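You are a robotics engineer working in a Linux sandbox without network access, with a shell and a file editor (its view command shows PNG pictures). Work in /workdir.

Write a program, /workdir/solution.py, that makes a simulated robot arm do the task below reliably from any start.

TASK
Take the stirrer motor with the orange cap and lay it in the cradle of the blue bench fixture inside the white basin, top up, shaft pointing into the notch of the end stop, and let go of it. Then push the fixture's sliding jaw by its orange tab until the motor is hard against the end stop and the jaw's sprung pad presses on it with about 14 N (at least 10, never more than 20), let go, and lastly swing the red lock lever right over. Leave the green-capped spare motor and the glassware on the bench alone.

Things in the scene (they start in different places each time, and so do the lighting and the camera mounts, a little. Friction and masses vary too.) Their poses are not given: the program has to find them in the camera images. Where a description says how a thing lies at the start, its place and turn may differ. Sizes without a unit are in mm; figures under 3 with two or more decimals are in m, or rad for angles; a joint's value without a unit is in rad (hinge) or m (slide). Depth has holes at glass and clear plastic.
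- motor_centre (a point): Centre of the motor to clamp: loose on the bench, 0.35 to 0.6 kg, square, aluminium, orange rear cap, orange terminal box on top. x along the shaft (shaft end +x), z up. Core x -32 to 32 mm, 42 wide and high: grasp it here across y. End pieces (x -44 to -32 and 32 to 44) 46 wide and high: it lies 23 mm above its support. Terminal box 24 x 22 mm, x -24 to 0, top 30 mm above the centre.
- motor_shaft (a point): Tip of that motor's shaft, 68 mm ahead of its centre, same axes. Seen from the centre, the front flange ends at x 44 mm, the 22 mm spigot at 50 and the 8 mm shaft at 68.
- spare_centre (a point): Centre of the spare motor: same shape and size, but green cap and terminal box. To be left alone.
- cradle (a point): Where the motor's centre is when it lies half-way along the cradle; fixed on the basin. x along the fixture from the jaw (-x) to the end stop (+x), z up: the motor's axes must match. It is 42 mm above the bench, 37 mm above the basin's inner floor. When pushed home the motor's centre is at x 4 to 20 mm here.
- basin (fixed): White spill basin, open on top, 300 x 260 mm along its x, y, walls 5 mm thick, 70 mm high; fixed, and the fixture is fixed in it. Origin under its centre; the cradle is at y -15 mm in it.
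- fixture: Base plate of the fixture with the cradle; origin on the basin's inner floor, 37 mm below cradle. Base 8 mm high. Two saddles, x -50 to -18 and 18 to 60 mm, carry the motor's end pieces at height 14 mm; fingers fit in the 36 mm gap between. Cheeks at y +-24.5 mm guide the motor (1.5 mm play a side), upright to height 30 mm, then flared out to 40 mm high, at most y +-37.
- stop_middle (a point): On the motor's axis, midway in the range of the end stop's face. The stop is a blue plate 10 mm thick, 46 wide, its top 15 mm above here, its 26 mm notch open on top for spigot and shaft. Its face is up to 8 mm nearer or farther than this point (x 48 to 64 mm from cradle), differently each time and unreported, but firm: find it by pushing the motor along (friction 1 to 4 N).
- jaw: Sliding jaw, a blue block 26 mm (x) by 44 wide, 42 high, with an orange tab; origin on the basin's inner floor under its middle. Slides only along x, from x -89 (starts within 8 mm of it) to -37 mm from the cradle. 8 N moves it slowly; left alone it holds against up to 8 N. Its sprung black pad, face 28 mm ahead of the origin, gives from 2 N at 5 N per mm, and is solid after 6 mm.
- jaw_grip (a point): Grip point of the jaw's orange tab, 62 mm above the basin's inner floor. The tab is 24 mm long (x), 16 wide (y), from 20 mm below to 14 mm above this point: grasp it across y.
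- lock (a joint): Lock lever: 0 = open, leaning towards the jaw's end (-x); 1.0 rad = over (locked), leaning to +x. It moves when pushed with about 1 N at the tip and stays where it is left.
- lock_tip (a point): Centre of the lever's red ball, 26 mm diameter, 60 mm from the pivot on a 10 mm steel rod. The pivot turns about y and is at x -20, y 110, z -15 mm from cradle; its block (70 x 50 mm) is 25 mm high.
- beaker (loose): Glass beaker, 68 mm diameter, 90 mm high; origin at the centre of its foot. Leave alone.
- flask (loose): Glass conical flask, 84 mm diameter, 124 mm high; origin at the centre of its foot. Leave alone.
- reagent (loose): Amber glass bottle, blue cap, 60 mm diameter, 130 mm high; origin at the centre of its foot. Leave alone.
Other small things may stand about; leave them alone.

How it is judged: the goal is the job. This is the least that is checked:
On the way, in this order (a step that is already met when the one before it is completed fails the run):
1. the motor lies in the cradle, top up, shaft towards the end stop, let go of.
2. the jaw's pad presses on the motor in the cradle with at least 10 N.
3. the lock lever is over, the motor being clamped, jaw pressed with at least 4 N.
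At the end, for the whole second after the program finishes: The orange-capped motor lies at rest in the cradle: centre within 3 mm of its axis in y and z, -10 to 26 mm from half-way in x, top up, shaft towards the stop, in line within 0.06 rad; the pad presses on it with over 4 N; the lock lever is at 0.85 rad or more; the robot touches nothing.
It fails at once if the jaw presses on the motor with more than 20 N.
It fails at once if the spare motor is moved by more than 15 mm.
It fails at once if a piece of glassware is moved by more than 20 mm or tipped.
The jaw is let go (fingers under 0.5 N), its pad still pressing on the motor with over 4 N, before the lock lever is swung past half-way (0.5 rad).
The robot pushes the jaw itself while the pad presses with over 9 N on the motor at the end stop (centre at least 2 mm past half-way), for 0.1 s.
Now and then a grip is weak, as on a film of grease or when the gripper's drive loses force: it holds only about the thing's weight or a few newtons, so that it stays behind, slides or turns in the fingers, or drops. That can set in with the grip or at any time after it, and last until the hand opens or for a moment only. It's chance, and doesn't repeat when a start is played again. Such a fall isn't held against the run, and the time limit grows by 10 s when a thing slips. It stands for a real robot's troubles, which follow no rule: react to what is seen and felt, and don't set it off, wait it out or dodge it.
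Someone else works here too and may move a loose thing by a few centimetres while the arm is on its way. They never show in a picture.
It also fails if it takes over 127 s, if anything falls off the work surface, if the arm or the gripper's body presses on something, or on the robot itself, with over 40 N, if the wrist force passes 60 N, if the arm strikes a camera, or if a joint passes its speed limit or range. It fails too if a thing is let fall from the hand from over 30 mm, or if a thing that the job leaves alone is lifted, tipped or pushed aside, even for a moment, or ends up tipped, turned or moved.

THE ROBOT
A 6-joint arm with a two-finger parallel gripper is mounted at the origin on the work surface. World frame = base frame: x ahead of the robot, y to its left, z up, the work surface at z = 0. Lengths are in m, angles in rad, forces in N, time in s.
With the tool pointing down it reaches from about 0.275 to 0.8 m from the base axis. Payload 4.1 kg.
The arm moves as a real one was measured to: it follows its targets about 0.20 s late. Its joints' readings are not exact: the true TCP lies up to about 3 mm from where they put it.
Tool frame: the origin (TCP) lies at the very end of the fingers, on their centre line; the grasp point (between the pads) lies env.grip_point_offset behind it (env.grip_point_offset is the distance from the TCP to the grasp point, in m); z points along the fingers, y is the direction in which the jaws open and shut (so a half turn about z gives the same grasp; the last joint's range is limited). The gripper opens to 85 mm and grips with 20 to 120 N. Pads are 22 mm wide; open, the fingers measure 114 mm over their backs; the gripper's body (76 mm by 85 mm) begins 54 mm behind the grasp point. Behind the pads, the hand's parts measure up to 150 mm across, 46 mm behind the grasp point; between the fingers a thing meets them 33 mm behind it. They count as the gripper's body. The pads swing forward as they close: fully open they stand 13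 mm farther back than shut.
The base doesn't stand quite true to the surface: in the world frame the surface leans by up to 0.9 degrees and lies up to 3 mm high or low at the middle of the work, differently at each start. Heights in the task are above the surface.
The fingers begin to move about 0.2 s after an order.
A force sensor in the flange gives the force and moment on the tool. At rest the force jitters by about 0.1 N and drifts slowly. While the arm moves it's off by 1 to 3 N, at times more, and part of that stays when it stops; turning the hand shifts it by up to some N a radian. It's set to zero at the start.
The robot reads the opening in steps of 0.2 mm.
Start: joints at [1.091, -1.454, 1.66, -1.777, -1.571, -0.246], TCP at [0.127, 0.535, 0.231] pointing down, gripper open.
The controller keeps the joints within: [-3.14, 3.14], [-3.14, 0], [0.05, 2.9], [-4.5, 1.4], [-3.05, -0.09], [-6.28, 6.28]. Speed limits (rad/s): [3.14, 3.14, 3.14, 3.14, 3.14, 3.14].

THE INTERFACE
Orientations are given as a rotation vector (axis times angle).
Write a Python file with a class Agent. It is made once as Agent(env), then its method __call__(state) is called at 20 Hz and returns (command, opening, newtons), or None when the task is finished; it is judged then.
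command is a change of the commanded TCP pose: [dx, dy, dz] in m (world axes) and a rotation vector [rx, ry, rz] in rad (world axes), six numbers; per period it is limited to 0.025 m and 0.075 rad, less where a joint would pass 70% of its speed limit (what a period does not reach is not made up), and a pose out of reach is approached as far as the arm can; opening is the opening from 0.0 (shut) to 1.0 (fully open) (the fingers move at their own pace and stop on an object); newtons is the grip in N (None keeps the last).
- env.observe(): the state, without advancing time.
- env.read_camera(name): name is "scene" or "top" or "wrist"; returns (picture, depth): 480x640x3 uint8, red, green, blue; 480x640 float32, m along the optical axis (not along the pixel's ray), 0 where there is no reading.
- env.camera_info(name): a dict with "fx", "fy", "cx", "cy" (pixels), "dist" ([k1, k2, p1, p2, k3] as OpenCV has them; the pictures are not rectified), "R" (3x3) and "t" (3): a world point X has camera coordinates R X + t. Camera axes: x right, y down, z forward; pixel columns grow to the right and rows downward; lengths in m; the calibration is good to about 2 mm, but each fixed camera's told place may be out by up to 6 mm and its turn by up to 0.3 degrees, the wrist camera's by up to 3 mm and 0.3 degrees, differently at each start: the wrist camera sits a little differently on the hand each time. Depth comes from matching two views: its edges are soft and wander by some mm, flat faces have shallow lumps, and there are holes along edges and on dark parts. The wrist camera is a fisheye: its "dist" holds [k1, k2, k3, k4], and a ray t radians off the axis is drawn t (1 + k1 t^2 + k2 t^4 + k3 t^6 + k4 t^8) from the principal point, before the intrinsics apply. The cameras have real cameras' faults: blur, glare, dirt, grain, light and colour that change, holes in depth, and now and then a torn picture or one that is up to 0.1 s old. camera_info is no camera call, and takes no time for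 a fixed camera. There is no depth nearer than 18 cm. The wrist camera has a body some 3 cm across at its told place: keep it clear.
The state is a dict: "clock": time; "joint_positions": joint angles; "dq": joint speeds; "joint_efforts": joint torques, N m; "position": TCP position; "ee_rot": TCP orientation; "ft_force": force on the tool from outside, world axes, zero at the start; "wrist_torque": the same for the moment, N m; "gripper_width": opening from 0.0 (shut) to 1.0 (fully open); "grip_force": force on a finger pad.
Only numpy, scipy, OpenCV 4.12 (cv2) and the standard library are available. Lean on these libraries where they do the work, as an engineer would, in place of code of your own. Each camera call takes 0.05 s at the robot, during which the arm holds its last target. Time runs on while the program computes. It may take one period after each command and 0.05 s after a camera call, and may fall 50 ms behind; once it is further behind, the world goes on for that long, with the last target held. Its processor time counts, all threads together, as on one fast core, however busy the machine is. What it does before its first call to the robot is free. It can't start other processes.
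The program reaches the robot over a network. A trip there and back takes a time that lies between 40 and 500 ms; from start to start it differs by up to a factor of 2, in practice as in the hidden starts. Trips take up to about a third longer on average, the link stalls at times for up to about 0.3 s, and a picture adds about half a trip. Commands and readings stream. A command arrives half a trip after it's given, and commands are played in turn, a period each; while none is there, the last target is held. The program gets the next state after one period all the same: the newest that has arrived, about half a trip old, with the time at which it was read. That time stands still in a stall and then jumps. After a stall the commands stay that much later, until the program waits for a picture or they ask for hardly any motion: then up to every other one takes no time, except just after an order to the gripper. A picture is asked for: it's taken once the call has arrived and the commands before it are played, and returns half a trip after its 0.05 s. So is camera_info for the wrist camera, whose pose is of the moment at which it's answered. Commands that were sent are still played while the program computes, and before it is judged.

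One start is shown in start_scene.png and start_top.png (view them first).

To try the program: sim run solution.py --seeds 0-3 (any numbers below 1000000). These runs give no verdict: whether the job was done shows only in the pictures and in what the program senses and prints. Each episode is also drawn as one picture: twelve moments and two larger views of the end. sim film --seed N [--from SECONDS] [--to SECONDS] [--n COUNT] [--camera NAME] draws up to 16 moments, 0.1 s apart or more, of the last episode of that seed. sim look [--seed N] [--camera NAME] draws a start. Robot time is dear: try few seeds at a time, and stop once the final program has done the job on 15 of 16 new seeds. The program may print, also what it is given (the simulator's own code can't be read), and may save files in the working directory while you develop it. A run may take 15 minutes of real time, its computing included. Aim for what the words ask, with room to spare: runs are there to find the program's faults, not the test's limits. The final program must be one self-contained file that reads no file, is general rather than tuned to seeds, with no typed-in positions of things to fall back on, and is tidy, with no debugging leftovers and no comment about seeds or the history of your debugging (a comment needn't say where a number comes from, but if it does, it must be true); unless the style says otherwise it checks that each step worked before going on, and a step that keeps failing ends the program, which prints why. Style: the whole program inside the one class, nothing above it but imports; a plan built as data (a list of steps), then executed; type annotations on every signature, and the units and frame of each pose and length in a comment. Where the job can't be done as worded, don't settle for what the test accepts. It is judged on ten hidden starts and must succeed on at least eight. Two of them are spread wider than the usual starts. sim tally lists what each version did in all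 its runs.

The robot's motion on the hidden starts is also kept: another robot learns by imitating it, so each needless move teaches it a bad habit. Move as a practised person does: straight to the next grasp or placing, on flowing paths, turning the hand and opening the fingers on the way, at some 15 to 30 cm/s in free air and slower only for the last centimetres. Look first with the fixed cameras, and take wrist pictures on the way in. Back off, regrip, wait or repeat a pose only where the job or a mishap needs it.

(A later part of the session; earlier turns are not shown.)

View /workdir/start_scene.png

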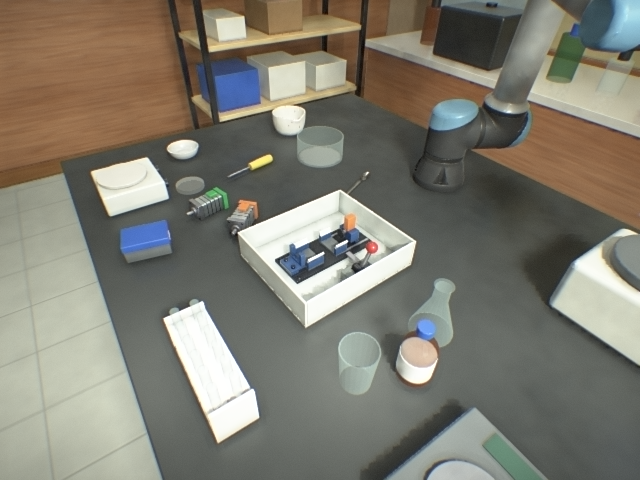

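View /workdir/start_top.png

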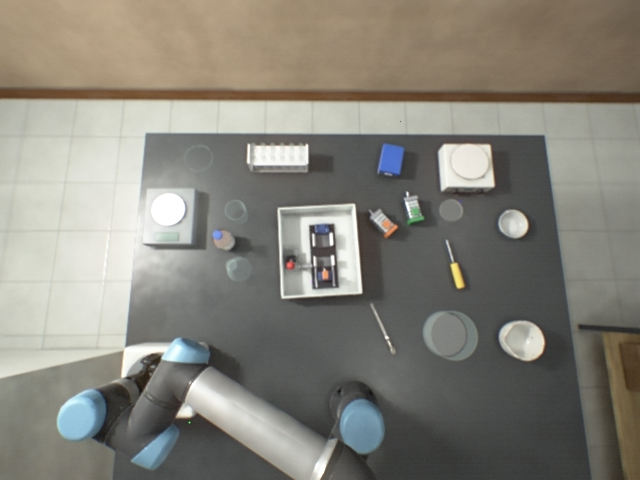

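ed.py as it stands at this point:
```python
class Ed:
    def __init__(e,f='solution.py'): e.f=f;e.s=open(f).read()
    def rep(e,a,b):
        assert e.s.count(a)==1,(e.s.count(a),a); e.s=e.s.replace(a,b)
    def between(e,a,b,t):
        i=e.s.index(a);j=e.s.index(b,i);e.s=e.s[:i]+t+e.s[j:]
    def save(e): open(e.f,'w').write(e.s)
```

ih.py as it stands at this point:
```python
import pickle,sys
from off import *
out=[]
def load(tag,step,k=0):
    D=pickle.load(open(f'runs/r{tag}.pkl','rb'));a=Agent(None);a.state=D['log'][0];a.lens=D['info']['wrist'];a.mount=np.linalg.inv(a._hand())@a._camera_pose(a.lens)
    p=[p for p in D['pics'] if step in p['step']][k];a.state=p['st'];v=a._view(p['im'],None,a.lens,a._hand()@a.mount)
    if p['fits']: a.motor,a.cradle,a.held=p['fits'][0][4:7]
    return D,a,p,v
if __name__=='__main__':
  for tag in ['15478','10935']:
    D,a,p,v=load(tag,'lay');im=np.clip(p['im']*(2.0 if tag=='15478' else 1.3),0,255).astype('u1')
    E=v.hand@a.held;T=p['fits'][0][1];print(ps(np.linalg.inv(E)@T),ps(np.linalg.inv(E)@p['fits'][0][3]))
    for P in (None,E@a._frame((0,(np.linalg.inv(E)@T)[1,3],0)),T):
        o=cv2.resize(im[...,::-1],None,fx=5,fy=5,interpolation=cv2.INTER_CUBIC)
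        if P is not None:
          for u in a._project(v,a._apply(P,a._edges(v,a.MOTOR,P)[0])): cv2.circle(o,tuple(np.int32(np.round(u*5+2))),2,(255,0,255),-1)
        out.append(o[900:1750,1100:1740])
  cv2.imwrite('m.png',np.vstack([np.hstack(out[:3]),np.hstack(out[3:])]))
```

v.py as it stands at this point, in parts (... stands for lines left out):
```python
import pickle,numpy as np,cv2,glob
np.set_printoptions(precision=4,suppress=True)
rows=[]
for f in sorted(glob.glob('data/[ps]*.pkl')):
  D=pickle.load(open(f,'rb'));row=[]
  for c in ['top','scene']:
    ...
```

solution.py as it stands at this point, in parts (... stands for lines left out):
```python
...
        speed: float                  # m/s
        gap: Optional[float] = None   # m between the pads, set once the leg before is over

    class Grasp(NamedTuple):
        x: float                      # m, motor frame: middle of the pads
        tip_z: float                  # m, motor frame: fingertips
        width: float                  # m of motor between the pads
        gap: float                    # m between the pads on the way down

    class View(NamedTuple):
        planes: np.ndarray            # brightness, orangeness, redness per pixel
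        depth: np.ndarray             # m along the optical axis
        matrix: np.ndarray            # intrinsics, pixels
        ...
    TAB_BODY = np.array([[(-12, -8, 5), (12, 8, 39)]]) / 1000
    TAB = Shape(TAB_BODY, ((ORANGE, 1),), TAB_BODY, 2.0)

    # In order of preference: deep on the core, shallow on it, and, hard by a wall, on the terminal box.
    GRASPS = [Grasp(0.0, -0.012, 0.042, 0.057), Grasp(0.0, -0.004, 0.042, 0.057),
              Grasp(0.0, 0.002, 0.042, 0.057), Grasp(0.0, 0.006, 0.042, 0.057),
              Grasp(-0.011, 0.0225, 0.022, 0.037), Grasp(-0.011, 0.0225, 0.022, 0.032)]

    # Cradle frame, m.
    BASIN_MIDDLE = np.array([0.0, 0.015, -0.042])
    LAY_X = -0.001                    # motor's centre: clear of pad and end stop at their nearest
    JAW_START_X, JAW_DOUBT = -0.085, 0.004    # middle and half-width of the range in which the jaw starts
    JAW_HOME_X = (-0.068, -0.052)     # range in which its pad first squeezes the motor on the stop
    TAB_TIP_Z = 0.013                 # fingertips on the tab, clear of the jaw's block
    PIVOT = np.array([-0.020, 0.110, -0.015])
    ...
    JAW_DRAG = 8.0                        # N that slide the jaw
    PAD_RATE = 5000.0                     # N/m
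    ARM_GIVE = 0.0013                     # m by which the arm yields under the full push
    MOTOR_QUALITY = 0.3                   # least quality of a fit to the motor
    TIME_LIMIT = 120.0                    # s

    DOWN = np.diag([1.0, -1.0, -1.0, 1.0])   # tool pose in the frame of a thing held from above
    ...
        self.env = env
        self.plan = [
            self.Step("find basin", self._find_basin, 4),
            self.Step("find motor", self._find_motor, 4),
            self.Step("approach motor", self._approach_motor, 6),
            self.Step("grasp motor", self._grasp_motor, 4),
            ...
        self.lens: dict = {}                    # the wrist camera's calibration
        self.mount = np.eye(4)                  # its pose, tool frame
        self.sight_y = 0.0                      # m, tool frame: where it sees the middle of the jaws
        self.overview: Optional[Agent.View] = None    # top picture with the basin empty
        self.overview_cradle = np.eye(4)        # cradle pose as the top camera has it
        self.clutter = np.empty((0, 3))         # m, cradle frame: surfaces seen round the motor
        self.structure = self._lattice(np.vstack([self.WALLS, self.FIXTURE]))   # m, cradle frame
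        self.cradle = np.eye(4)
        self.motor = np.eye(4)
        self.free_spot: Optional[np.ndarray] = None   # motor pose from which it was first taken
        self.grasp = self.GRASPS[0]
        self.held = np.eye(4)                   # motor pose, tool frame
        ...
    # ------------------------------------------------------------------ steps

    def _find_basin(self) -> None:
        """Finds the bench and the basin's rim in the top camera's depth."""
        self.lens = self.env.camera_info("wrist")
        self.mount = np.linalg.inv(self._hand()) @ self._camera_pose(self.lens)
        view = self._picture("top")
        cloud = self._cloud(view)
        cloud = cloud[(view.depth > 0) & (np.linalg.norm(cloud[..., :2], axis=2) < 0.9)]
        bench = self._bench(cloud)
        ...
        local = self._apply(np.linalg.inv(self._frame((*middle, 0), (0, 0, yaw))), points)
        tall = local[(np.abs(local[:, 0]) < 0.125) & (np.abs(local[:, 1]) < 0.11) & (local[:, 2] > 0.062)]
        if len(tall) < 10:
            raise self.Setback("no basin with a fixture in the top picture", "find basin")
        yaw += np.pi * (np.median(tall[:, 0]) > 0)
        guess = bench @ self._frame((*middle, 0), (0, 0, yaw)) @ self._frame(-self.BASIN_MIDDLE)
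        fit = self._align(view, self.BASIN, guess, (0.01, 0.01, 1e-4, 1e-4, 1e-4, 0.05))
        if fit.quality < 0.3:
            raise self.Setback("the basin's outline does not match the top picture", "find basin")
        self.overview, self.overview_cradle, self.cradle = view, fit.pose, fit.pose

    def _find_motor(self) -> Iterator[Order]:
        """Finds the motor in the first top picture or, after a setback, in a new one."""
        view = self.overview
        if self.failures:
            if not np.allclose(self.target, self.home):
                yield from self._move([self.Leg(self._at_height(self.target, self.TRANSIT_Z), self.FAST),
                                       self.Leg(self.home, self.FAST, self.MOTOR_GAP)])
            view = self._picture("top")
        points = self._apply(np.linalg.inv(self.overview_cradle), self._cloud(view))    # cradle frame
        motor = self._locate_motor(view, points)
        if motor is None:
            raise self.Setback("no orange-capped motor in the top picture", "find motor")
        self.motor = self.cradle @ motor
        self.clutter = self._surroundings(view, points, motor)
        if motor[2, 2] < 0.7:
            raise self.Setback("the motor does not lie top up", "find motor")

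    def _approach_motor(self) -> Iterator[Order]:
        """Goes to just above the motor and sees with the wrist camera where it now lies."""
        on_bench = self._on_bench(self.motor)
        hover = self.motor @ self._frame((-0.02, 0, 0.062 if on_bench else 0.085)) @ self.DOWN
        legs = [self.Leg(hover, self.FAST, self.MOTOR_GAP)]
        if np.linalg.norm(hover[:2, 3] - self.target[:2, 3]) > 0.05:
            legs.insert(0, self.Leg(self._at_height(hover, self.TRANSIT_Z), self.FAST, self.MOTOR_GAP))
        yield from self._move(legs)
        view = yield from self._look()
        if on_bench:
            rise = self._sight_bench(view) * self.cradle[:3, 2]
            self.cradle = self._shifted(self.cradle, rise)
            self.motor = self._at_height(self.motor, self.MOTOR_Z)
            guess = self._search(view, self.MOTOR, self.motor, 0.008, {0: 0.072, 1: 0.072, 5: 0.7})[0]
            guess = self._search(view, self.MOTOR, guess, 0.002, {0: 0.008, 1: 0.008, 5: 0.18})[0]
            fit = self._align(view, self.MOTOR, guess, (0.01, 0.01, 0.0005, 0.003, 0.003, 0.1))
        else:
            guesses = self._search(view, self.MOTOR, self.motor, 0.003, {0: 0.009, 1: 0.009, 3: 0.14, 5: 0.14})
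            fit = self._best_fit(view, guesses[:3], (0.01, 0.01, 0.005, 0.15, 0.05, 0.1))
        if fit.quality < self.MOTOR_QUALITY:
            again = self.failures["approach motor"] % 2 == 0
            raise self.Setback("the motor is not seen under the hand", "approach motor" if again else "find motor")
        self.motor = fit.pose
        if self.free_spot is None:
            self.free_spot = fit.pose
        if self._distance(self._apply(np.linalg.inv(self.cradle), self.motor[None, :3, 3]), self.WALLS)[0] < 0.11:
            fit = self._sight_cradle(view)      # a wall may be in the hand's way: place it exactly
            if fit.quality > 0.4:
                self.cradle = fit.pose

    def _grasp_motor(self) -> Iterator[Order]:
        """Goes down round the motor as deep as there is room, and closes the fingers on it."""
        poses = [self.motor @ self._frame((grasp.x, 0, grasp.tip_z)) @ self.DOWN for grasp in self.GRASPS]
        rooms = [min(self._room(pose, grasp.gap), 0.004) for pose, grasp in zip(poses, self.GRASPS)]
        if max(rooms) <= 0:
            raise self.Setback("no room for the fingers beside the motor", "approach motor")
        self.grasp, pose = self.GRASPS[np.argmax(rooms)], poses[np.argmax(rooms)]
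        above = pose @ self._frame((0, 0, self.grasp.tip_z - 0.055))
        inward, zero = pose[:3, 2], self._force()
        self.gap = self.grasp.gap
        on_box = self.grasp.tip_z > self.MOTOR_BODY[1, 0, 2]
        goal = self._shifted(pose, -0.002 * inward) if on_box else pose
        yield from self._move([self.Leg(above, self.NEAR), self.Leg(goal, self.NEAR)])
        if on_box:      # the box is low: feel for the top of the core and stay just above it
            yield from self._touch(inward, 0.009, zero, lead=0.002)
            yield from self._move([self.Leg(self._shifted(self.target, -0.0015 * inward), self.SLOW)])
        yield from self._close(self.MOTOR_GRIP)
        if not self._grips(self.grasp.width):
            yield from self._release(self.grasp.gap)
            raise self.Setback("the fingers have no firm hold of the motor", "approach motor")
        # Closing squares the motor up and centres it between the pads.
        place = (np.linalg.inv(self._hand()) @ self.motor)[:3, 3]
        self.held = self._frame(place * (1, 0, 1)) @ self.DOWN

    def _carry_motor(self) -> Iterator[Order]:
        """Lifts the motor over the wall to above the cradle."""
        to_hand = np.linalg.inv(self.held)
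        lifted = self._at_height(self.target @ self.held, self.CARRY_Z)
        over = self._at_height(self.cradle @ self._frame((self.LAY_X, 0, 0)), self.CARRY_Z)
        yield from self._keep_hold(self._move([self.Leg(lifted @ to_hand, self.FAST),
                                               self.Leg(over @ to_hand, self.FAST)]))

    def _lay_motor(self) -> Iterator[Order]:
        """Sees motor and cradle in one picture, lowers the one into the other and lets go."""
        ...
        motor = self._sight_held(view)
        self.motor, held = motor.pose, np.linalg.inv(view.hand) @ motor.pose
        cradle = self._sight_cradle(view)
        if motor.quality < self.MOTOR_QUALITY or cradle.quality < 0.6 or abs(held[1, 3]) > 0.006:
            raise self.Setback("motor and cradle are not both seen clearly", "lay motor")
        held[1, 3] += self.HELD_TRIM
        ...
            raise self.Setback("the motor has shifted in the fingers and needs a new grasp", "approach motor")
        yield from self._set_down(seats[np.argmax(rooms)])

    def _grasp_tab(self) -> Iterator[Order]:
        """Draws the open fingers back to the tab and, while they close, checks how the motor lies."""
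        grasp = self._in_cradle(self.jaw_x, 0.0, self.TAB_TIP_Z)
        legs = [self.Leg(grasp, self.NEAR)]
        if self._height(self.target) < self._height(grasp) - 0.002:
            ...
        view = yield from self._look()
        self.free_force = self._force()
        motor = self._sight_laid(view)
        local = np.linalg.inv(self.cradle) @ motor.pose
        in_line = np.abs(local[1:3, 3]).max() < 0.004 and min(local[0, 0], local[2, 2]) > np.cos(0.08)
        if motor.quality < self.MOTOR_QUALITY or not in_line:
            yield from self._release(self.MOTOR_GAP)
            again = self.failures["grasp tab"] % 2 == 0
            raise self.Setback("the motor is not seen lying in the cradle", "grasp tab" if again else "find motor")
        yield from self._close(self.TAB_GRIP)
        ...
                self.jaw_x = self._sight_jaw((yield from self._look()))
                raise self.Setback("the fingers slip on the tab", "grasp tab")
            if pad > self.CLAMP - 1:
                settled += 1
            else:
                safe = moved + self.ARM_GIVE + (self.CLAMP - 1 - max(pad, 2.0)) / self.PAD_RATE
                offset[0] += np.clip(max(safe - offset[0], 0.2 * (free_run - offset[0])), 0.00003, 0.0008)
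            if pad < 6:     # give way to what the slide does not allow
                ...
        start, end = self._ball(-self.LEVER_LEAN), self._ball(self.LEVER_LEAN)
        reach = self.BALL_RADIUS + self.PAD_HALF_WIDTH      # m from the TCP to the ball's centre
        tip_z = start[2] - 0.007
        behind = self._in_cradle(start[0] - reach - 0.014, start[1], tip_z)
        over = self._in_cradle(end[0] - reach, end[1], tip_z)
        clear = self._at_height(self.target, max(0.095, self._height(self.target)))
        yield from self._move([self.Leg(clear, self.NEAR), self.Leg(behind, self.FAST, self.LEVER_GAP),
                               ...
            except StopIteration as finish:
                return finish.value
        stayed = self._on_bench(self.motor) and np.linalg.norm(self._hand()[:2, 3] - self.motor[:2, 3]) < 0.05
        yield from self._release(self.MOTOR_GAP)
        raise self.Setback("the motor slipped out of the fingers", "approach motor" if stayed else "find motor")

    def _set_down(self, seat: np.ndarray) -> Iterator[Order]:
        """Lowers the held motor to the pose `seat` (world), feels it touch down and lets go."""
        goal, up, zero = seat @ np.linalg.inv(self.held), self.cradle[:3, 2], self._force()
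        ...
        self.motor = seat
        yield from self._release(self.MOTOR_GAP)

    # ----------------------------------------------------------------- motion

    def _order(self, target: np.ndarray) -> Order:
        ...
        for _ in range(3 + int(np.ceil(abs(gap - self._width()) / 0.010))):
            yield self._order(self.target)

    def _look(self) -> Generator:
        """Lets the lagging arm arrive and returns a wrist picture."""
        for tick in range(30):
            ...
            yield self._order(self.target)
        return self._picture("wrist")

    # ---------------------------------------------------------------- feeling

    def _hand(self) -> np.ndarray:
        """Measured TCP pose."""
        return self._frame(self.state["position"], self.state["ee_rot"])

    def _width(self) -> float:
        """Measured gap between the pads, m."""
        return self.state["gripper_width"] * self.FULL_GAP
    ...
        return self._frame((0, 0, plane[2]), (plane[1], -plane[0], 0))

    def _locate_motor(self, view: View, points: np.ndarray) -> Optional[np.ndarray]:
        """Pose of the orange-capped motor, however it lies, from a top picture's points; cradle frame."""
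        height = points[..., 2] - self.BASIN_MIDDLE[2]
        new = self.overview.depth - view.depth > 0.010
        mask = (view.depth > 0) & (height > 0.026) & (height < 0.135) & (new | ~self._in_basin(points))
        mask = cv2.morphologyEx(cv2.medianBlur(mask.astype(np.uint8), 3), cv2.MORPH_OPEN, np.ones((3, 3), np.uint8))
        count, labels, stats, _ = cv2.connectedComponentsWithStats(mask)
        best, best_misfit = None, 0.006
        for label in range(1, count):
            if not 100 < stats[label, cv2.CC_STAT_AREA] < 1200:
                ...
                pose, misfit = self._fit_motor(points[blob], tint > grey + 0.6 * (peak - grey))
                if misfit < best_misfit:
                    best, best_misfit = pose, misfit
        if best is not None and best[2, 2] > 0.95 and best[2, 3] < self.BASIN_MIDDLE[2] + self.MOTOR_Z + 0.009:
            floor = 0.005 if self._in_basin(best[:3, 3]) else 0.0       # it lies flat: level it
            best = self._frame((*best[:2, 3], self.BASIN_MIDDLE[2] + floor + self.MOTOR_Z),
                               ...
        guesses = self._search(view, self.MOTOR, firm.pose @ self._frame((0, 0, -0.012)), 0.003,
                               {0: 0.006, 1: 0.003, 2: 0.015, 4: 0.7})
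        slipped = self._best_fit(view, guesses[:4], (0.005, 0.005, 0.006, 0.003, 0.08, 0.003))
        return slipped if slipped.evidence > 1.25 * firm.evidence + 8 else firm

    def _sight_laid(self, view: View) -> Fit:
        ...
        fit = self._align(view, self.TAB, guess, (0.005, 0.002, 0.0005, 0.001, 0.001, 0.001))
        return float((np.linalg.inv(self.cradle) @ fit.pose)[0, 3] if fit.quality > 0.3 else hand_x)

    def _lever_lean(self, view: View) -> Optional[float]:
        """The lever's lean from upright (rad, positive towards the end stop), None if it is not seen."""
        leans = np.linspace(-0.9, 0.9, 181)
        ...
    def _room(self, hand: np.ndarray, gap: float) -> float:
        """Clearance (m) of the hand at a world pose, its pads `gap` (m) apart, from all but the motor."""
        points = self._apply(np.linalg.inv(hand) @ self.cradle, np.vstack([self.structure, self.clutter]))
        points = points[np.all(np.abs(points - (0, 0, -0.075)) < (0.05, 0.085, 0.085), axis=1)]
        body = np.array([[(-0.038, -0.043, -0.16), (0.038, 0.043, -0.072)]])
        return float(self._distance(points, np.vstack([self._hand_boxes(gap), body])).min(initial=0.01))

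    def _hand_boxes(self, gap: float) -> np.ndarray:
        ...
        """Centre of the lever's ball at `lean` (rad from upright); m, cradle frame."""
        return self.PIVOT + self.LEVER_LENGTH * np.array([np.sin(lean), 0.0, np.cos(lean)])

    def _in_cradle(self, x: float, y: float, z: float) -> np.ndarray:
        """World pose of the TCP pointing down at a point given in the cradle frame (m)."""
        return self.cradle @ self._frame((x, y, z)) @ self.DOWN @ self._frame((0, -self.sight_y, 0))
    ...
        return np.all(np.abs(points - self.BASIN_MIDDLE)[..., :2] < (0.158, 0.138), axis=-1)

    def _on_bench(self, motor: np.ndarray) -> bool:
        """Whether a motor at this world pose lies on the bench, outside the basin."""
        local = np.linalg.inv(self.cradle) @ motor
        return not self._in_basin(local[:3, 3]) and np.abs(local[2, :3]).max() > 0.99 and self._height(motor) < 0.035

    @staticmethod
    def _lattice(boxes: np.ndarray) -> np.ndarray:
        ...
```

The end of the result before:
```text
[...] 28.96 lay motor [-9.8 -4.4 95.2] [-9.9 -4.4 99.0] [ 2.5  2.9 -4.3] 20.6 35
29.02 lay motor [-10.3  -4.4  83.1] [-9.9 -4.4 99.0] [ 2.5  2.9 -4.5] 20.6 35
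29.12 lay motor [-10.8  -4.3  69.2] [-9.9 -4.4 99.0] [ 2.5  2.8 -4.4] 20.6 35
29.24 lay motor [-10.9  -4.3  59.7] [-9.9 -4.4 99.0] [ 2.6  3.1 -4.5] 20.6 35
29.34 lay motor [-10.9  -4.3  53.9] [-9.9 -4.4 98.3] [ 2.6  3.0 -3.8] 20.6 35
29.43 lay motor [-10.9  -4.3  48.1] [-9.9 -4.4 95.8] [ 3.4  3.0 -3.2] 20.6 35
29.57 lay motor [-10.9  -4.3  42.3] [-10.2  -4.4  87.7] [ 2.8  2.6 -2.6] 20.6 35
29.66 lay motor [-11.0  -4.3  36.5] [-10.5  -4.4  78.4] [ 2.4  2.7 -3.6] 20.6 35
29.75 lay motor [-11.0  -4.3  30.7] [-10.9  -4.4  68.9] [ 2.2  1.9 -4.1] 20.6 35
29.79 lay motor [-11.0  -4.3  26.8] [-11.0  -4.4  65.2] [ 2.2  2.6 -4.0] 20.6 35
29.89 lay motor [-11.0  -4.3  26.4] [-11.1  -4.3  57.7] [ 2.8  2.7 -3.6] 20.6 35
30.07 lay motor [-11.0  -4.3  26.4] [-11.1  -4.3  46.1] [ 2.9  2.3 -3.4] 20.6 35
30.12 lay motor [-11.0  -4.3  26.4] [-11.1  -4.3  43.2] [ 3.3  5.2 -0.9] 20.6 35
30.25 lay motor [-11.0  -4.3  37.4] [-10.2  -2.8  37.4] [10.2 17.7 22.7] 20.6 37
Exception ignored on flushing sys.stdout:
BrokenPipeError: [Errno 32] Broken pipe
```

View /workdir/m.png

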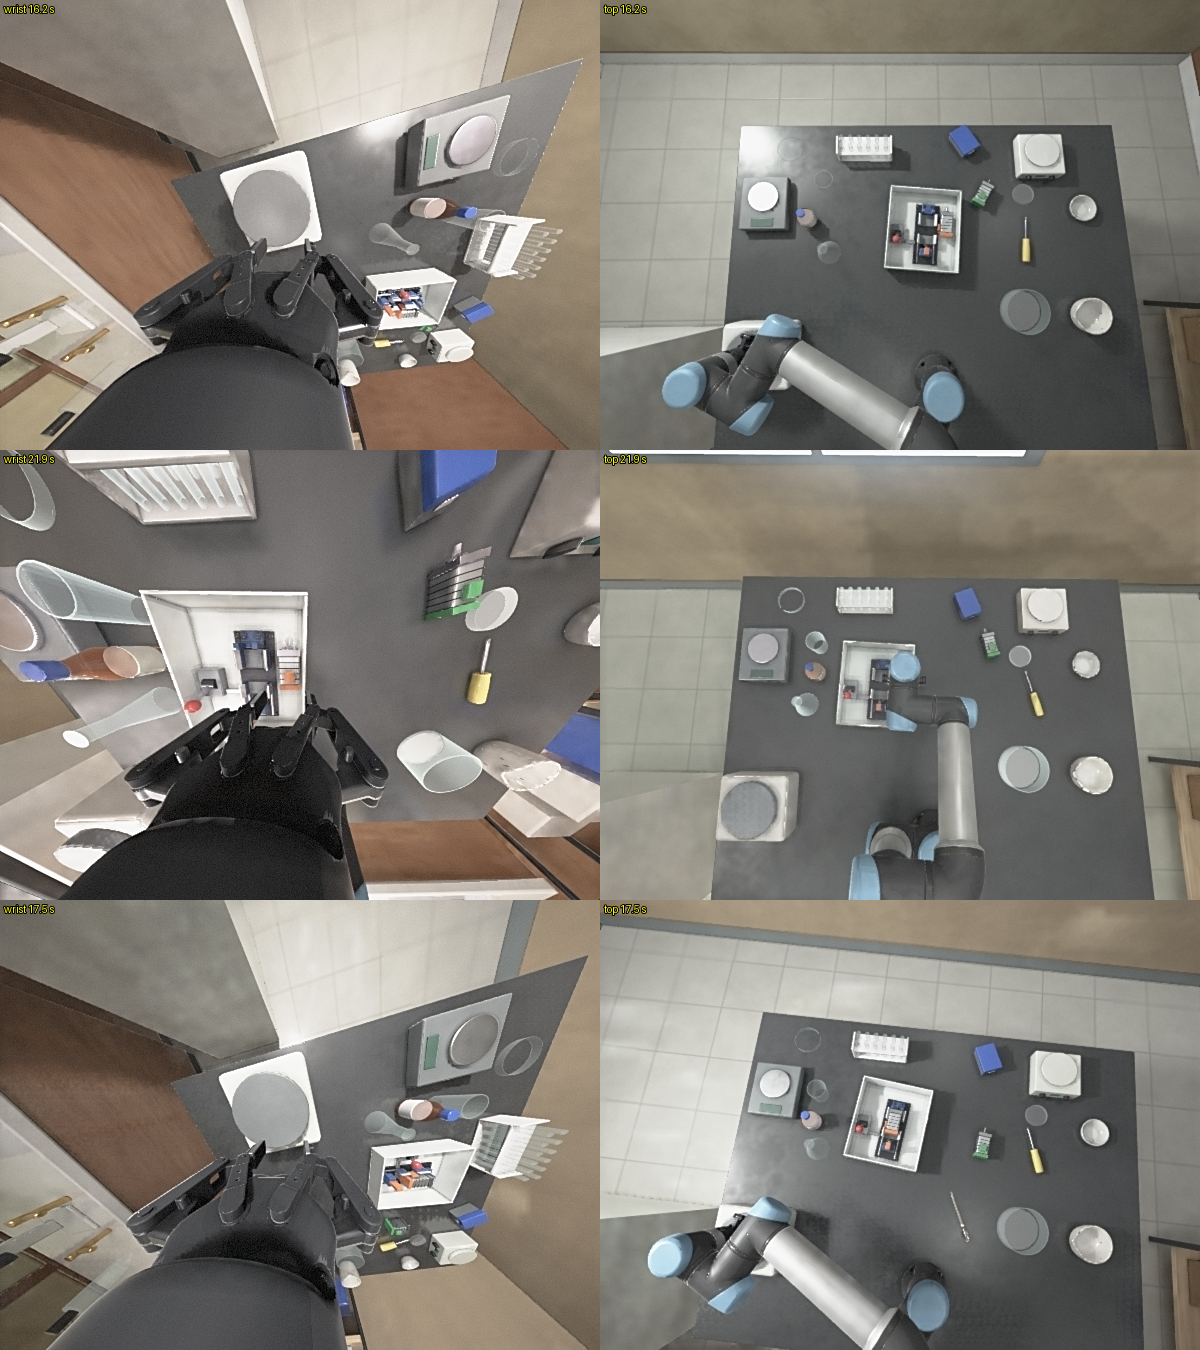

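```bash
cd /workdir; python3 - <<'E'
from ed import Ed
e=Ed()
e.between("    class Grasp(","    class View(",'''    class Grasp(NamedTuple):
        x: float                      # m along the motor from its centre: middle of the pads
        tip_z: float                  # m from its centre towards its upper face: fingertips
        width: float                  # m of motor between the pads
        gap: float                    # m between the pads on the way down
        turn: float = 0.0             # rad by which the hand is turned from closing across the motor

''')
e.between("    # In order of preference","    # Cradle frame, m.",'''    # In order of preference: deep on the core, shallow on it, and, hard by a wall, on the terminal box.
    GRASPS = [Grasp(0.0, -0.012, 0.042, 0.057), Grasp(0.0, -0.004, 0.042, 0.057),
              Grasp(0.0, 0.002, 0.042, 0.057), Grasp(0.0, 0.0075, 0.042, 0.057),
              Grasp(-0.011, 0.0225, 0.022, 0.037), Grasp(-0.011, 0.0225, 0.022, 0.032),
              Grasp(-0.012, 0.0245, 0.024, 0.040, np.pi / 2)]
    # For a motor that has fallen over: shallow on the core, ahead of the terminal box.
    FALLEN_GRASPS = [Grasp(0.017, 0.0075, 0.042, 0.057), Grasp(0.017, 0.011, 0.042, 0.053)]
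    TOPPLE = 0.96                     # rad of roll after which a motor set down falls on to its next face

''')
e.rep('''        """Finds the bench and the basin's rim in the top camera's depth."""''','''        """Finds the bench and the basin's rim in a fixed camera's depth: the top one, else the other."""''')
e.rep('''        view = self._picture("top")
        cloud''','''        self.camera = ("top", "scene")[sum(self.failures.values()) % 2]
        view = self._picture(self.camera)
        cloud''')
e.rep("fixture in the top picture\"","fixture in the picture\"");e.rep("match the top picture\"","match the picture\"")
e.rep("        self.overview: Optional[Agent.View] = None    # top picture with the basin empty\n        self.overview_cradle = np.eye(4)        # cradle pose as the top camera has it",
"        self.camera = \"top\"                     # the fixed camera in use\n        self.overview: Optional[Agent.View] = None    # its picture with the basin empty\n        self.overview_cradle = np.eye(4)        # cradle pose as that camera has it")
e.rep("        self.free_spot: Optional[np.ndarray] = None   # motor pose from which it was first taken","        self.start_spot: Optional[np.ndarray] = None  # motor pose on the bench when first approached")
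e.rep('self._find_motor, 4)','self._find_motor, 6)')
e.between("    def _find_motor(","    def _carry_motor",'''    def _find_motor(self) -> Iterator[Order]:
        """Finds the motor in the first picture or, after a setback, in a new one with the arm aside."""
        view, begun = self.overview, self.target is not self.home
        if begun:
            yield from self._move([self.Leg(self._at_height(self.target, self.TRANSIT_Z), self.FAST),
                                   self.Leg(self.home, self.FAST, self.MOTOR_GAP)])
            view = self._picture(self.camera)
        points = self._apply(np.linalg.inv(self.overview_cradle), self._cloud(view))    # cradle frame
        motor = self._locate_motor(view, points)
        if motor is None or abs(motor[2, 0]) > 0.75:
            raise self.Setback("no orange-capped motor is seen lying anywhere", "find motor" if begun else "find basin")
        self.motor = self.cradle @ motor
        self.clutter = self._surroundings(view, points, motor)

    def _approach_motor(self) -> Iterator[Order]:
        """Goes to just above the motor and sees with the wrist camera where it now lies."""
        on_bench = self._on_bench(self.motor)
        hover = self._upper_face(self.motor) @ self._frame((-0.02, 0, 0.062 if on_bench else 0.085)) @ self.DOWN
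        legs = [self.Leg(hover, self.FAST, self.MOTOR_GAP)]
        if np.linalg.norm(hover[:2, 3] - self.target[:2, 3]) > 0.12:
            legs.insert(0, self.Leg(self._at_height(hover, self.TRANSIT_Z), self.FAST, self.MOTOR_GAP))
        elif self._height(self.target) < self._height(hover) - 0.01:
            legs.insert(0, self.Leg(self._at_height(self.target, self._height(hover)), self.NEAR))
        yield from self._move(legs)
        view = yield from self._look()
        if on_bench:
            self.cradle = self._shifted(self.cradle, self._sight_bench(view) * self.cradle[:3, 2])
            self.motor = self._at_height(self.motor, self.MOTOR_Z)
            guess = self._search(view, self.MOTOR, self.motor, 0.008, {0: 0.064, 1: 0.064, 5: 0.7})[0]
            guess = self._search(view, self.MOTOR, guess, 0.002, {0: 0.008, 1: 0.008, 5: 0.18})[0]
            fit = self._align(view, self.MOTOR, guess, (0.01, 0.01, 0.0005, 0.003, 0.003, 0.1))
        else:
            spans = {0: 0.009, 1: 0.009, 2: 0.009, 3: 0.14, 4: 0.07, 5: 0.07}
            guesses = self._search(view, self.MOTOR, self.motor, 0.003, spans)
            fit = self._best_fit(view, guesses[:4], (0.005, 0.005, 0.005, 0.1, 0.05, 0.05))
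        if fit.quality < 0.35 or not self._is_orange(view, fit.pose):
            again = self.failures["approach motor"] % 2 == 0
            raise self.Setback("the motor is not seen under the hand", "approach motor" if again else "find motor")
        self.motor = fit.pose
        if self.start_spot is None:
            self.start_spot = fit.pose
        if self._distance(self._apply(np.linalg.inv(self.cradle), self.motor[None, :3, 3]), self.WALLS)[0] < 0.13:
            fit = self._sight_cradle(view)      # the basin may be in the hand's way: place it exactly
            if fit.quality > 0.4:
                self.cradle = fit.pose
        if self._in_cradle(self.motor):
            raise self.Setback("the motor already lies in the cradle as it should", "grasp tab")

    def _grasp_motor(self) -> Iterator[Order]:
        """Goes down round the motor as deep as there is room, and closes the fingers on it."""
        face = self._upper_face(self.motor)
        top_up = face[:3, 2] @ self.motor[:3, 2] > 0.5
        grasps = self.GRASPS if top_up else self.FALLEN_GRASPS
        poses = [face @ self._frame((grasp.x, 0, grasp.tip_z), (0, 0, grasp.turn)) @ self.DOWN for grasp in grasps]
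        # A turned grasp costs a second one, so it counts only where the others have next to no room.
        rooms = [min(self._room(pose, grasp.gap), 0.001 if grasp.turn else 0.004) for pose, grasp in zip(poses, grasps)]
        if max(rooms) <= 0:
            raise self.Setback("no room for the fingers beside the motor", "approach motor")
        self.grasp, pose = grasps[np.argmax(rooms)], poses[np.argmax(rooms)]
        inward, self.gap = pose[:3, 2], self.grasp.gap
        above = self._shifted(pose, (self.grasp.tip_z - 0.055) * inward)
        if self.grasp.tip_z < self.MOTOR_BODY[1, 0, 2]:
            yield from self._move([self.Leg(above, self.NEAR), self.Leg(pose, self.NEAR)])
        else:       # the terminal box is low: feel for the motor's top and stay just above it
            yield from self._move([self.Leg(above, self.NEAR),
                                   self.Leg(self._shifted(pose, -0.002 * inward), self.NEAR)])
            yield from self._touch(inward, 0.009, self._force(), lead=0.002)
            yield from self._move([self.Leg(self._shifted(self.target, -0.0015 * inward), self.SLOW)])
        yield from self._close(self.MOTOR_GRIP)
        if not self._grips(self.grasp.width):
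            yield from self._release(self.grasp.gap)
            raise self.Setback("the fingers have no firm hold of the motor", "approach motor")
        self.held = np.linalg.inv(pose) @ self.motor
        self.held[2, 3] += (pose[:3, 3] - self._hand()[:3, 3]) @ inward
        if self.grasp.turn or not top_up:
            yield from self._put_on_bench()
            raise self.Setback("the motor had to go back on the bench for a proper grasp", "find motor")

''')
e.between("        if motor.quality < self.MOTOR_QUALITY or cradle","    def _grasp_tab",'''        if motor.quality < 0.3 or cradle.quality < 0.55 or abs(held[1, 3]) > 0.006:
            raise self.Setback("motor and cradle are not both seen clearly", "lay motor")
        held[1, 3] += self.HELD_TRIM
        self.cradle, self.held, self.sight_y = cradle.pose, held, held[1, 3]
        seats = [self.cradle @ self._frame((self.LAY_X + x, 0, 0)) for x in (0.0, -0.002, 0.002, -0.005)]
        rooms = [min(self._room(seat @ np.linalg.inv(held), self.MOTOR_GAP), 0.004) for seat in seats]
        if max(rooms) < 0.002:
            yield from self._put_on_bench()
            raise self.Setback("the motor had shifted in the fingers too far to be laid", "approach motor")
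        if not (yield from self._set_down(seats[np.argmax(rooms)])):
            raise self.Setback("the motor did not come to rest where it should", "carry motor")
        yield from self._release(self.MOTOR_GAP)

''')
e.rep("        self.motor = self._at_height(self.motor","        self.motor = self._at_height(self.motor")
e.s=e.s.replace("self._in_cradle(self.jaw_x","self._tool_at(self.jaw_x").replace("self._in_cradle(start[0]","self._tool_at(start[0]").replace("self._in_cradle(end[0]","self._tool_at(end[0]").replace("def _in_cradle(self, x","def _tool_at(self, x")
e.between("        local = np.linalg.inv(self.cradle) @ motor.pose\n","            yield from self._release(self.MOTOR_GAP)\n            again","        if motor.quality < 0.45 or not self._in_cradle(motor.pose):\n")
e.rep("    MOTOR_QUALITY = 0.3                   # least quality of a fit to the motor\n","")
e.rep("""                settled += 1
            else:
""","""                settled += 1
            elif abs(force[1]) < 25 or pad > 6:
""")
e.between("    def _set_down(","    # ----------------------------------------------------------------- motion",'''    def _set_down(self, seat: np.ndarray) -> Generator:
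        """Lowers the held motor to the world pose `seat`; returns whether it was felt to touch down there."""
        goal, up, zero = seat @ np.linalg.inv(self.held), self.cradle[:3, 2], self._force()
        legs = [self.Leg(self._shifted(goal, 0.042 * up), self.NEAR),
                self.Leg(self._shifted(goal, 0.0015 * up), self.SLOW)]
        for order in self._keep_hold(self._move(legs)):
            yield order
            if (self._force(2) - zero) @ up > 12:
                yield self._order(self._shifted(self.target, ((self._hand() - self.target)[:3, 3] @ up) * up))
                return False
        touched = yield from self._keep_hold(self._touch(-up, 0.010, zero))
        return touched and (self._hand() - goal)[:3, 3] @ up < 0.007

    def _put_on_bench(self) -> Iterator[Order]:
        """Takes the held motor to a clear place on the bench; a fallen one is tipped towards top up."""
        to_hand, motor = np.linalg.inv(self.held), self.target @ self.held
        relative = np.linalg.inv(self._upper_face(motor)) @ motor
        roll = np.arctan2(relative[2, 1], relative[2, 2])       # rad, a multiple of a quarter turn
        tip = np.sign(roll) * self.TOPPLE * (abs(roll) > 0.1)
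        height = self.MOTOR_Z * (np.cos(tip) + abs(np.sin(tip)))
        resting = self._frame((0, 0, height - self.MOTOR_Z), (roll - tip, 0, 0))
        spot = self._clear_spot(resting @ to_hand)
        legs = [self.Leg(self._at_height(pose, self.CARRY_Z) @ to_hand, self.FAST)
                for pose in (motor, spot @ self._frame(turn=(roll, 0, 0)), spot @ resting)]
        self.motor = motor
        yield from self._keep_hold(self._move(legs))
        yield from self._arrive()
        yield from self._set_down(spot @ resting)
        yield from self._release(self.grasp.width + 0.009)
        yield from self._move([self.Leg(self.target @ self._frame((0, 0, -0.05)), self.SLOW)])
        self.motor = spot

    def _clear_spot(self, hand: np.ndarray) -> np.ndarray:
        """World pose, near the motor's first place, with room for it and for the hand (pose relative to it)."""
        standing = np.vstack([self.structure, self.clutter[self.clutter[:, 2] > self.BASIN_MIDDLE[2]]])
        x, y, _ = (np.linalg.inv(self.cradle) @ self.start_spot)[:3, 3]
        spots, merits = [], []
        for dx, dy, yaw in product((0, -0.05, 0.05), (0, -0.05, 0.05, -0.1), (0, -0.6, 0.6)):
            spot = self._frame((x + dx, y + dy, self.BASIN_MIDDLE[2] + self.MOTOR_Z), (0, 0, yaw))
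            space = np.linalg.norm(standing[:, :2] - spot[:2, 3], axis=1).min() - 0.07
            if space > 0 or not spots:
                spots.append(self.cradle @ spot)
                merits.append(min(space, self._room(spots[-1] @ hand, self.grasp.width + 0.009), 0.004))
                if merits[-1] >= 0.004:
                    break
        return spots[np.argmax(merits)]

''')
e.between("    def _look(","    # ---------------------------------------------------------------- feeling",'''    def _arrive(self) -> Iterator[Order]:
        """Lets the lagging arm come near its target."""
        for tick in range(30):
            if tick >= 4 and np.linalg.norm((self._hand() - self.target)[:3, 3]) < 0.006 and self._turning() < 0.2:
                break
            yield self._order(self.target)

    def _look(self) -> Generator:
        """Returns a wrist picture taken with the arm as good as still."""
        yield from self._arrive()
        view = self._picture("wrist")
        return view if self._turning() < 0.015 else self._picture("wrist")

''')
e.rep("    def _width(self)",'''    def _turning(self) -> float:
        """Speed of the fastest joint, rad/s."""
        return np.abs(self.state["dq"]).max()

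    def _width(self)''')
e.between("        best, best_misfit = None, 0.006","        if best is not None and best[2, 2]",'''        best, best_peak = None, 0.0
        for label in range(1, count):
            if not 100 < stats[label, cv2.CC_STAT_AREA] < 1500:
                continue
            blob = (labels == label) & (view.depth > 0)
            tint = view.planes[self.ORANGE][blob]
            grey, peak = np.percentile(tint, (50, 92))
            if peak > max(grey + 0.07, best_peak):
                pose, misfit = self._fit_motor(points[blob], tint > grey + 0.6 * (peak - grey))
                if misfit < 0.006:
                    best, best_peak = pose, peak
''')
e.rep("from a top picture's points","from a fixed camera's points")
e.rep("return slipped if slipped.evidence > 1.25 * firm.evidence + 8 else firm","return slipped if slipped.quality > 0.4 and slipped.evidence > 1.25 * firm.evidence + 8 else firm")
e.rep("    def _lever_lean(",'''    def _is_orange(self, view: View, motor: np.ndarray) -> bool:
        """Whether the motor seen at this world pose has an orange cap, not the spare's green one."""
        points = np.array([[(x, y, 0.022) for y in (-0.016, 0.0, 0.016)] for x in (-0.038, -0.012, 0.012)])
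        tints = self._sample(cv2.blur(view.planes[self.ORANGE], (5, 5)),
                             self._project(view, self._apply(self._upper_face(motor), points)))
        return tints[:2].max() > np.median(tints[2]) + 0.06

    def _lever_lean(''')
e.rep('''        points = points[np.all(np.abs(points - (0, 0, -0.075)) < (0.05, 0.085, 0.085), axis=1)]
        body = np.array([[(-0.038, -0.043, -0.16), (0.038, 0.043, -0.072)]])
''','''        points = points[np.all(np.abs(points - (0, 0, -0.18)) < (0.075, 0.085, 0.19), axis=1)]
        body = np.array([[(-38, -43, -170), (38, 43, -72)], [(-65, -65, -360), (65, 65, -170)]]) / 1000   # and wrist
''')
e.rep('''        """Whether a motor at this world pose lies on the bench, outside the basin."""
        local = np.linalg.inv(self.cradle) @ motor
        return not self._in_basin(local[:3, 3]) and np.abs(local[2, :3]).max() > 0.99 and self._height(motor) < 0.035
''','''        """Whether a motor at this world pose lies top up on the bench, outside the basin."""
        local = np.linalg.inv(self.cradle) @ motor
        return not self._in_basin(local[:3, 3]) and local[2, 2] > 0.99 and self._height(motor) < 0.035

    def _in_cradle(self, motor: np.ndarray) -> bool:
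        """Whether a motor at this world pose lies in the cradle, top up, shaft towards the end stop."""
        local = np.linalg.inv(self.cradle) @ motor
        return np.all(np.abs(local[:3, 3]) < (0.026, 0.004, 0.004)) and min(local[0, 0], local[2, 2]) > np.cos(0.08)

    def _upper_face(self, motor: np.ndarray) -> np.ndarray:
        """The motor's world pose, rolled by quarter turns until z leaves through its uppermost face."""
        quarters = np.round(np.arctan2(-motor[2, 1], motor[2, 2]) / (np.pi / 2))
        return motor @ self._frame(turn=(quarters * np.pi / 2, 0, 0))
''')
e.save()
E
cat > t1.py <<'E'
from ih import *
import glob
print('fixed cameras')
for f in sorted(glob.glob('data/[ps]*.pkl')):
  D=pickle.load(open(f,'rb'));r=[]
  for k in (0,1):
    e=Env(D);a=Agent(e);a.state=e.st;a.failures['x']=k
    try:
        a._find_basin();list(a._find_motor());r.append((ps(a.cradle)[[0,1,2,5]],ps(a.motor)))
    except a.Setback as s: r.append(s)
  print(f,*r)
print('dq at pictures, in-hand slips')
for tag in '10826,7836,9603,13886,14297,11761,13603,8472,12792,10935,12069'.split(','):
    try: D,a,p,v=load(tag,'lay')
    except Exception: continue
    print(tag,[round(float(abs(q['st']['dq']).max()),3) for q in D['pics']])
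    T=a._sight_held(v).pose;H=np.linalg.inv(v.hand)@T;H[1,3]=0;o=[]
    for dz,pit in [(0,0),(4,0),(10,0),(20,0),(0,12),(0,-12),(8,25),(8,-25)]:
        a.held=H@a._frame((0,0,.008))@a._frame(turn=(0,np.radians(pit),0))@a._frame((0,0,-.008+dz/1e3));f=a._sight_held(v);o.append(ps(np.linalg.inv(T)@f.pose)[[0,1,2,4]].round().astype(int).tolist()+[round(float(f.quality),2)])
    print('   ',*o)
E
python3 t1.py
```

```text
fixed cameras
data/p0.pkl (array([546.69, 193.65,  49.97, -11.28]), array([ 598.64, -149.31,   27.55,    0.57,   -0.05,   16.38])) (array([539.25, 192.27,  50.  , -11.21]), array([ 590.34, -150.23,   26.67,    0.72,    0.17,   16.56]))
data/s10826.pkl (array([507.06, 184.25,  45.32,  -2.46]), array([583.84, -93.45,  26.01,   0.02,   0.57,  21.75])) (array([513.6 , 187.13,  47.2 ,  -2.58]), array([597.42, -85.97,  26.72,   0.26,   0.45,  25.43]))
data/s10935.pkl (array([587.46, 165.75,  45.17,  -9.14]), array([ 570.18, -278.75,   21.22,    0.72,   -0.07,  -44.38])) (array([576.33, 168.21,  36.31,  -9.33]), array([ 561.62, -278.48,   10.35,    0.91,    0.14,  -41.25]))
data/s13141.pkl (array([548.52,   8.29,  40.83,   2.22]), array([ 628.02, -163.53,   22.83,   -0.01,   -0.85,    8.83])) no orange-capped motor is seen lying anywhere
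data/s14297.pkl (array([462.02, 233.76,  40.51, -10.86]), array([ 427.59, -159.54,   23.59,   -0.32,   -0.16,    1.33])) (array([465.61, 230.25,  35.23, -10.59]), array([ 430.19, -164.55,   18.37,   -0.34,   -0.18,    5.  ]))
data/s9603.pkl (array([532.81, 147.45,  47.79,   6.45]), array([543.55, -62.42,  28.92,  -0.04,   0.29,   2.41])) (array([536.48, 148.22,  39.92,   6.62]), array([547.76, -63.95,  21.97,  -0.29,   0.14,   1.66]))
dq at pictures, in-hand slips
9603 [0.002, 0.002, 0.001, 0.002, 0.002]
    [0, 0, 0, 0, 0.5] [1, -1, 3, 0, 0.48] [0, 0, 0, -1, 0.52] [1, 0, 0, -1, 0.52] [0, 0, 0, -1, 0.52] [1, 0, 0, -1, 0.51] [0, 0, 0, -1, 0.52] [0, 0, 0, -1, 0.52]
13886 [0.001, 0.002, 0.001, 0.002, 0.003]
    [1, 0, 1, 0, 0.49] [1, -1, 3, 0, 0.46] [0, 0, 0, 0, 0.51] [0, 0, 0, 0, 0.5] [0, 0, 0, 1, 0.51] [0, 0, 0, 0, 0.5] [0, 0, 0, 0, 0.5] [0, 0, 0, 1, 0.51]
14297 [0.001, 0.003, 0.004, 0.003, 0.002]
    [0, 0, 0, 0, 0.6] [1, -1, 3, 0, 0.53] [0, 0, 0, 0, 0.6] [0, 0, 0, 1, 0.6] [0, 0, 0, 0, 0.6] [0, 0, 0, 1, 0.59] [0, 0, 0, 0, 0.59] [0, 0, 0, 0, 0.6]
11761 [0.001, 0.002, 0.002, 0.002, 0.001]
    [0, 0, 0, 0, 0.59] [1, -1, 3, 0, 0.55] [0, 0, 1, 1, 0.62] [0, 0, 1, 1, 0.62] [0, 0, 1, 0, 0.6] [0, 0, 1, 0, 0.61] [0, 0, 0, 1, 0.59] [0, 0, 1, 1, 0.61]
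13603 [0.001, 0.002, 0.001, 0.001, 0.001]
    [0, 0, 0, 0, 0.56] [1, -1, 3, 0, 0.51] [0, 0, 0, 0, 0.56] [0, 0, 0, 0, 0.56] [0, 0, 0, 0, 0.55] [0, 0, 0, 0, 0.56] [0, 0, 0, 0, 0.56] [0, 0, 0, 0, 0.56]
8472 [0.001, 0.002, 0.002, 0.001, 0.001, 0.002]
    [0, 0, 0, 0, 0.58] [1, -1, 3, 0, 0.54] [0, 0, -1, -1, 0.59] [0, 0, -1, 0, 0.59] [0, 0, -1, 0, 0.6] [0, 0, -1, -1, 0.6] [0, 0, -1, -1, 0.6] [0, 0, -1, -1, 0.59]
10935 [0.001, 0.001, 0.002, 0.001, 0.002]
    [0, 0, 0, 0, 0.4] [2, -1, 3, 0, 0.42] [1, -1, 4, 2, 0.44] [0, 0, -1, -1, 0.42] [0, 0, 0, -1, 0.43] [1, -1, 0, -1, 0.41] [0, 0, 0, -1, 0.42] [1, -1, 0, -1, 0.42]
12069 [0.001, 0.001, 0.002, 0.004, 0.001, 0.002]
    [0, 0, 0, 0, 0.57] [2, -1, 3, 0, 0.52] [-1, 0, -1, 1, 0.58] [-1, 0, 0, 2, 0.59] [-1, 0, -1, 1, 0.58] [-1, 0, 1, 2, 0.6] [-1, 0, 0, 2, 0.59] [-1, 0, 0, 2, 0.59]
```

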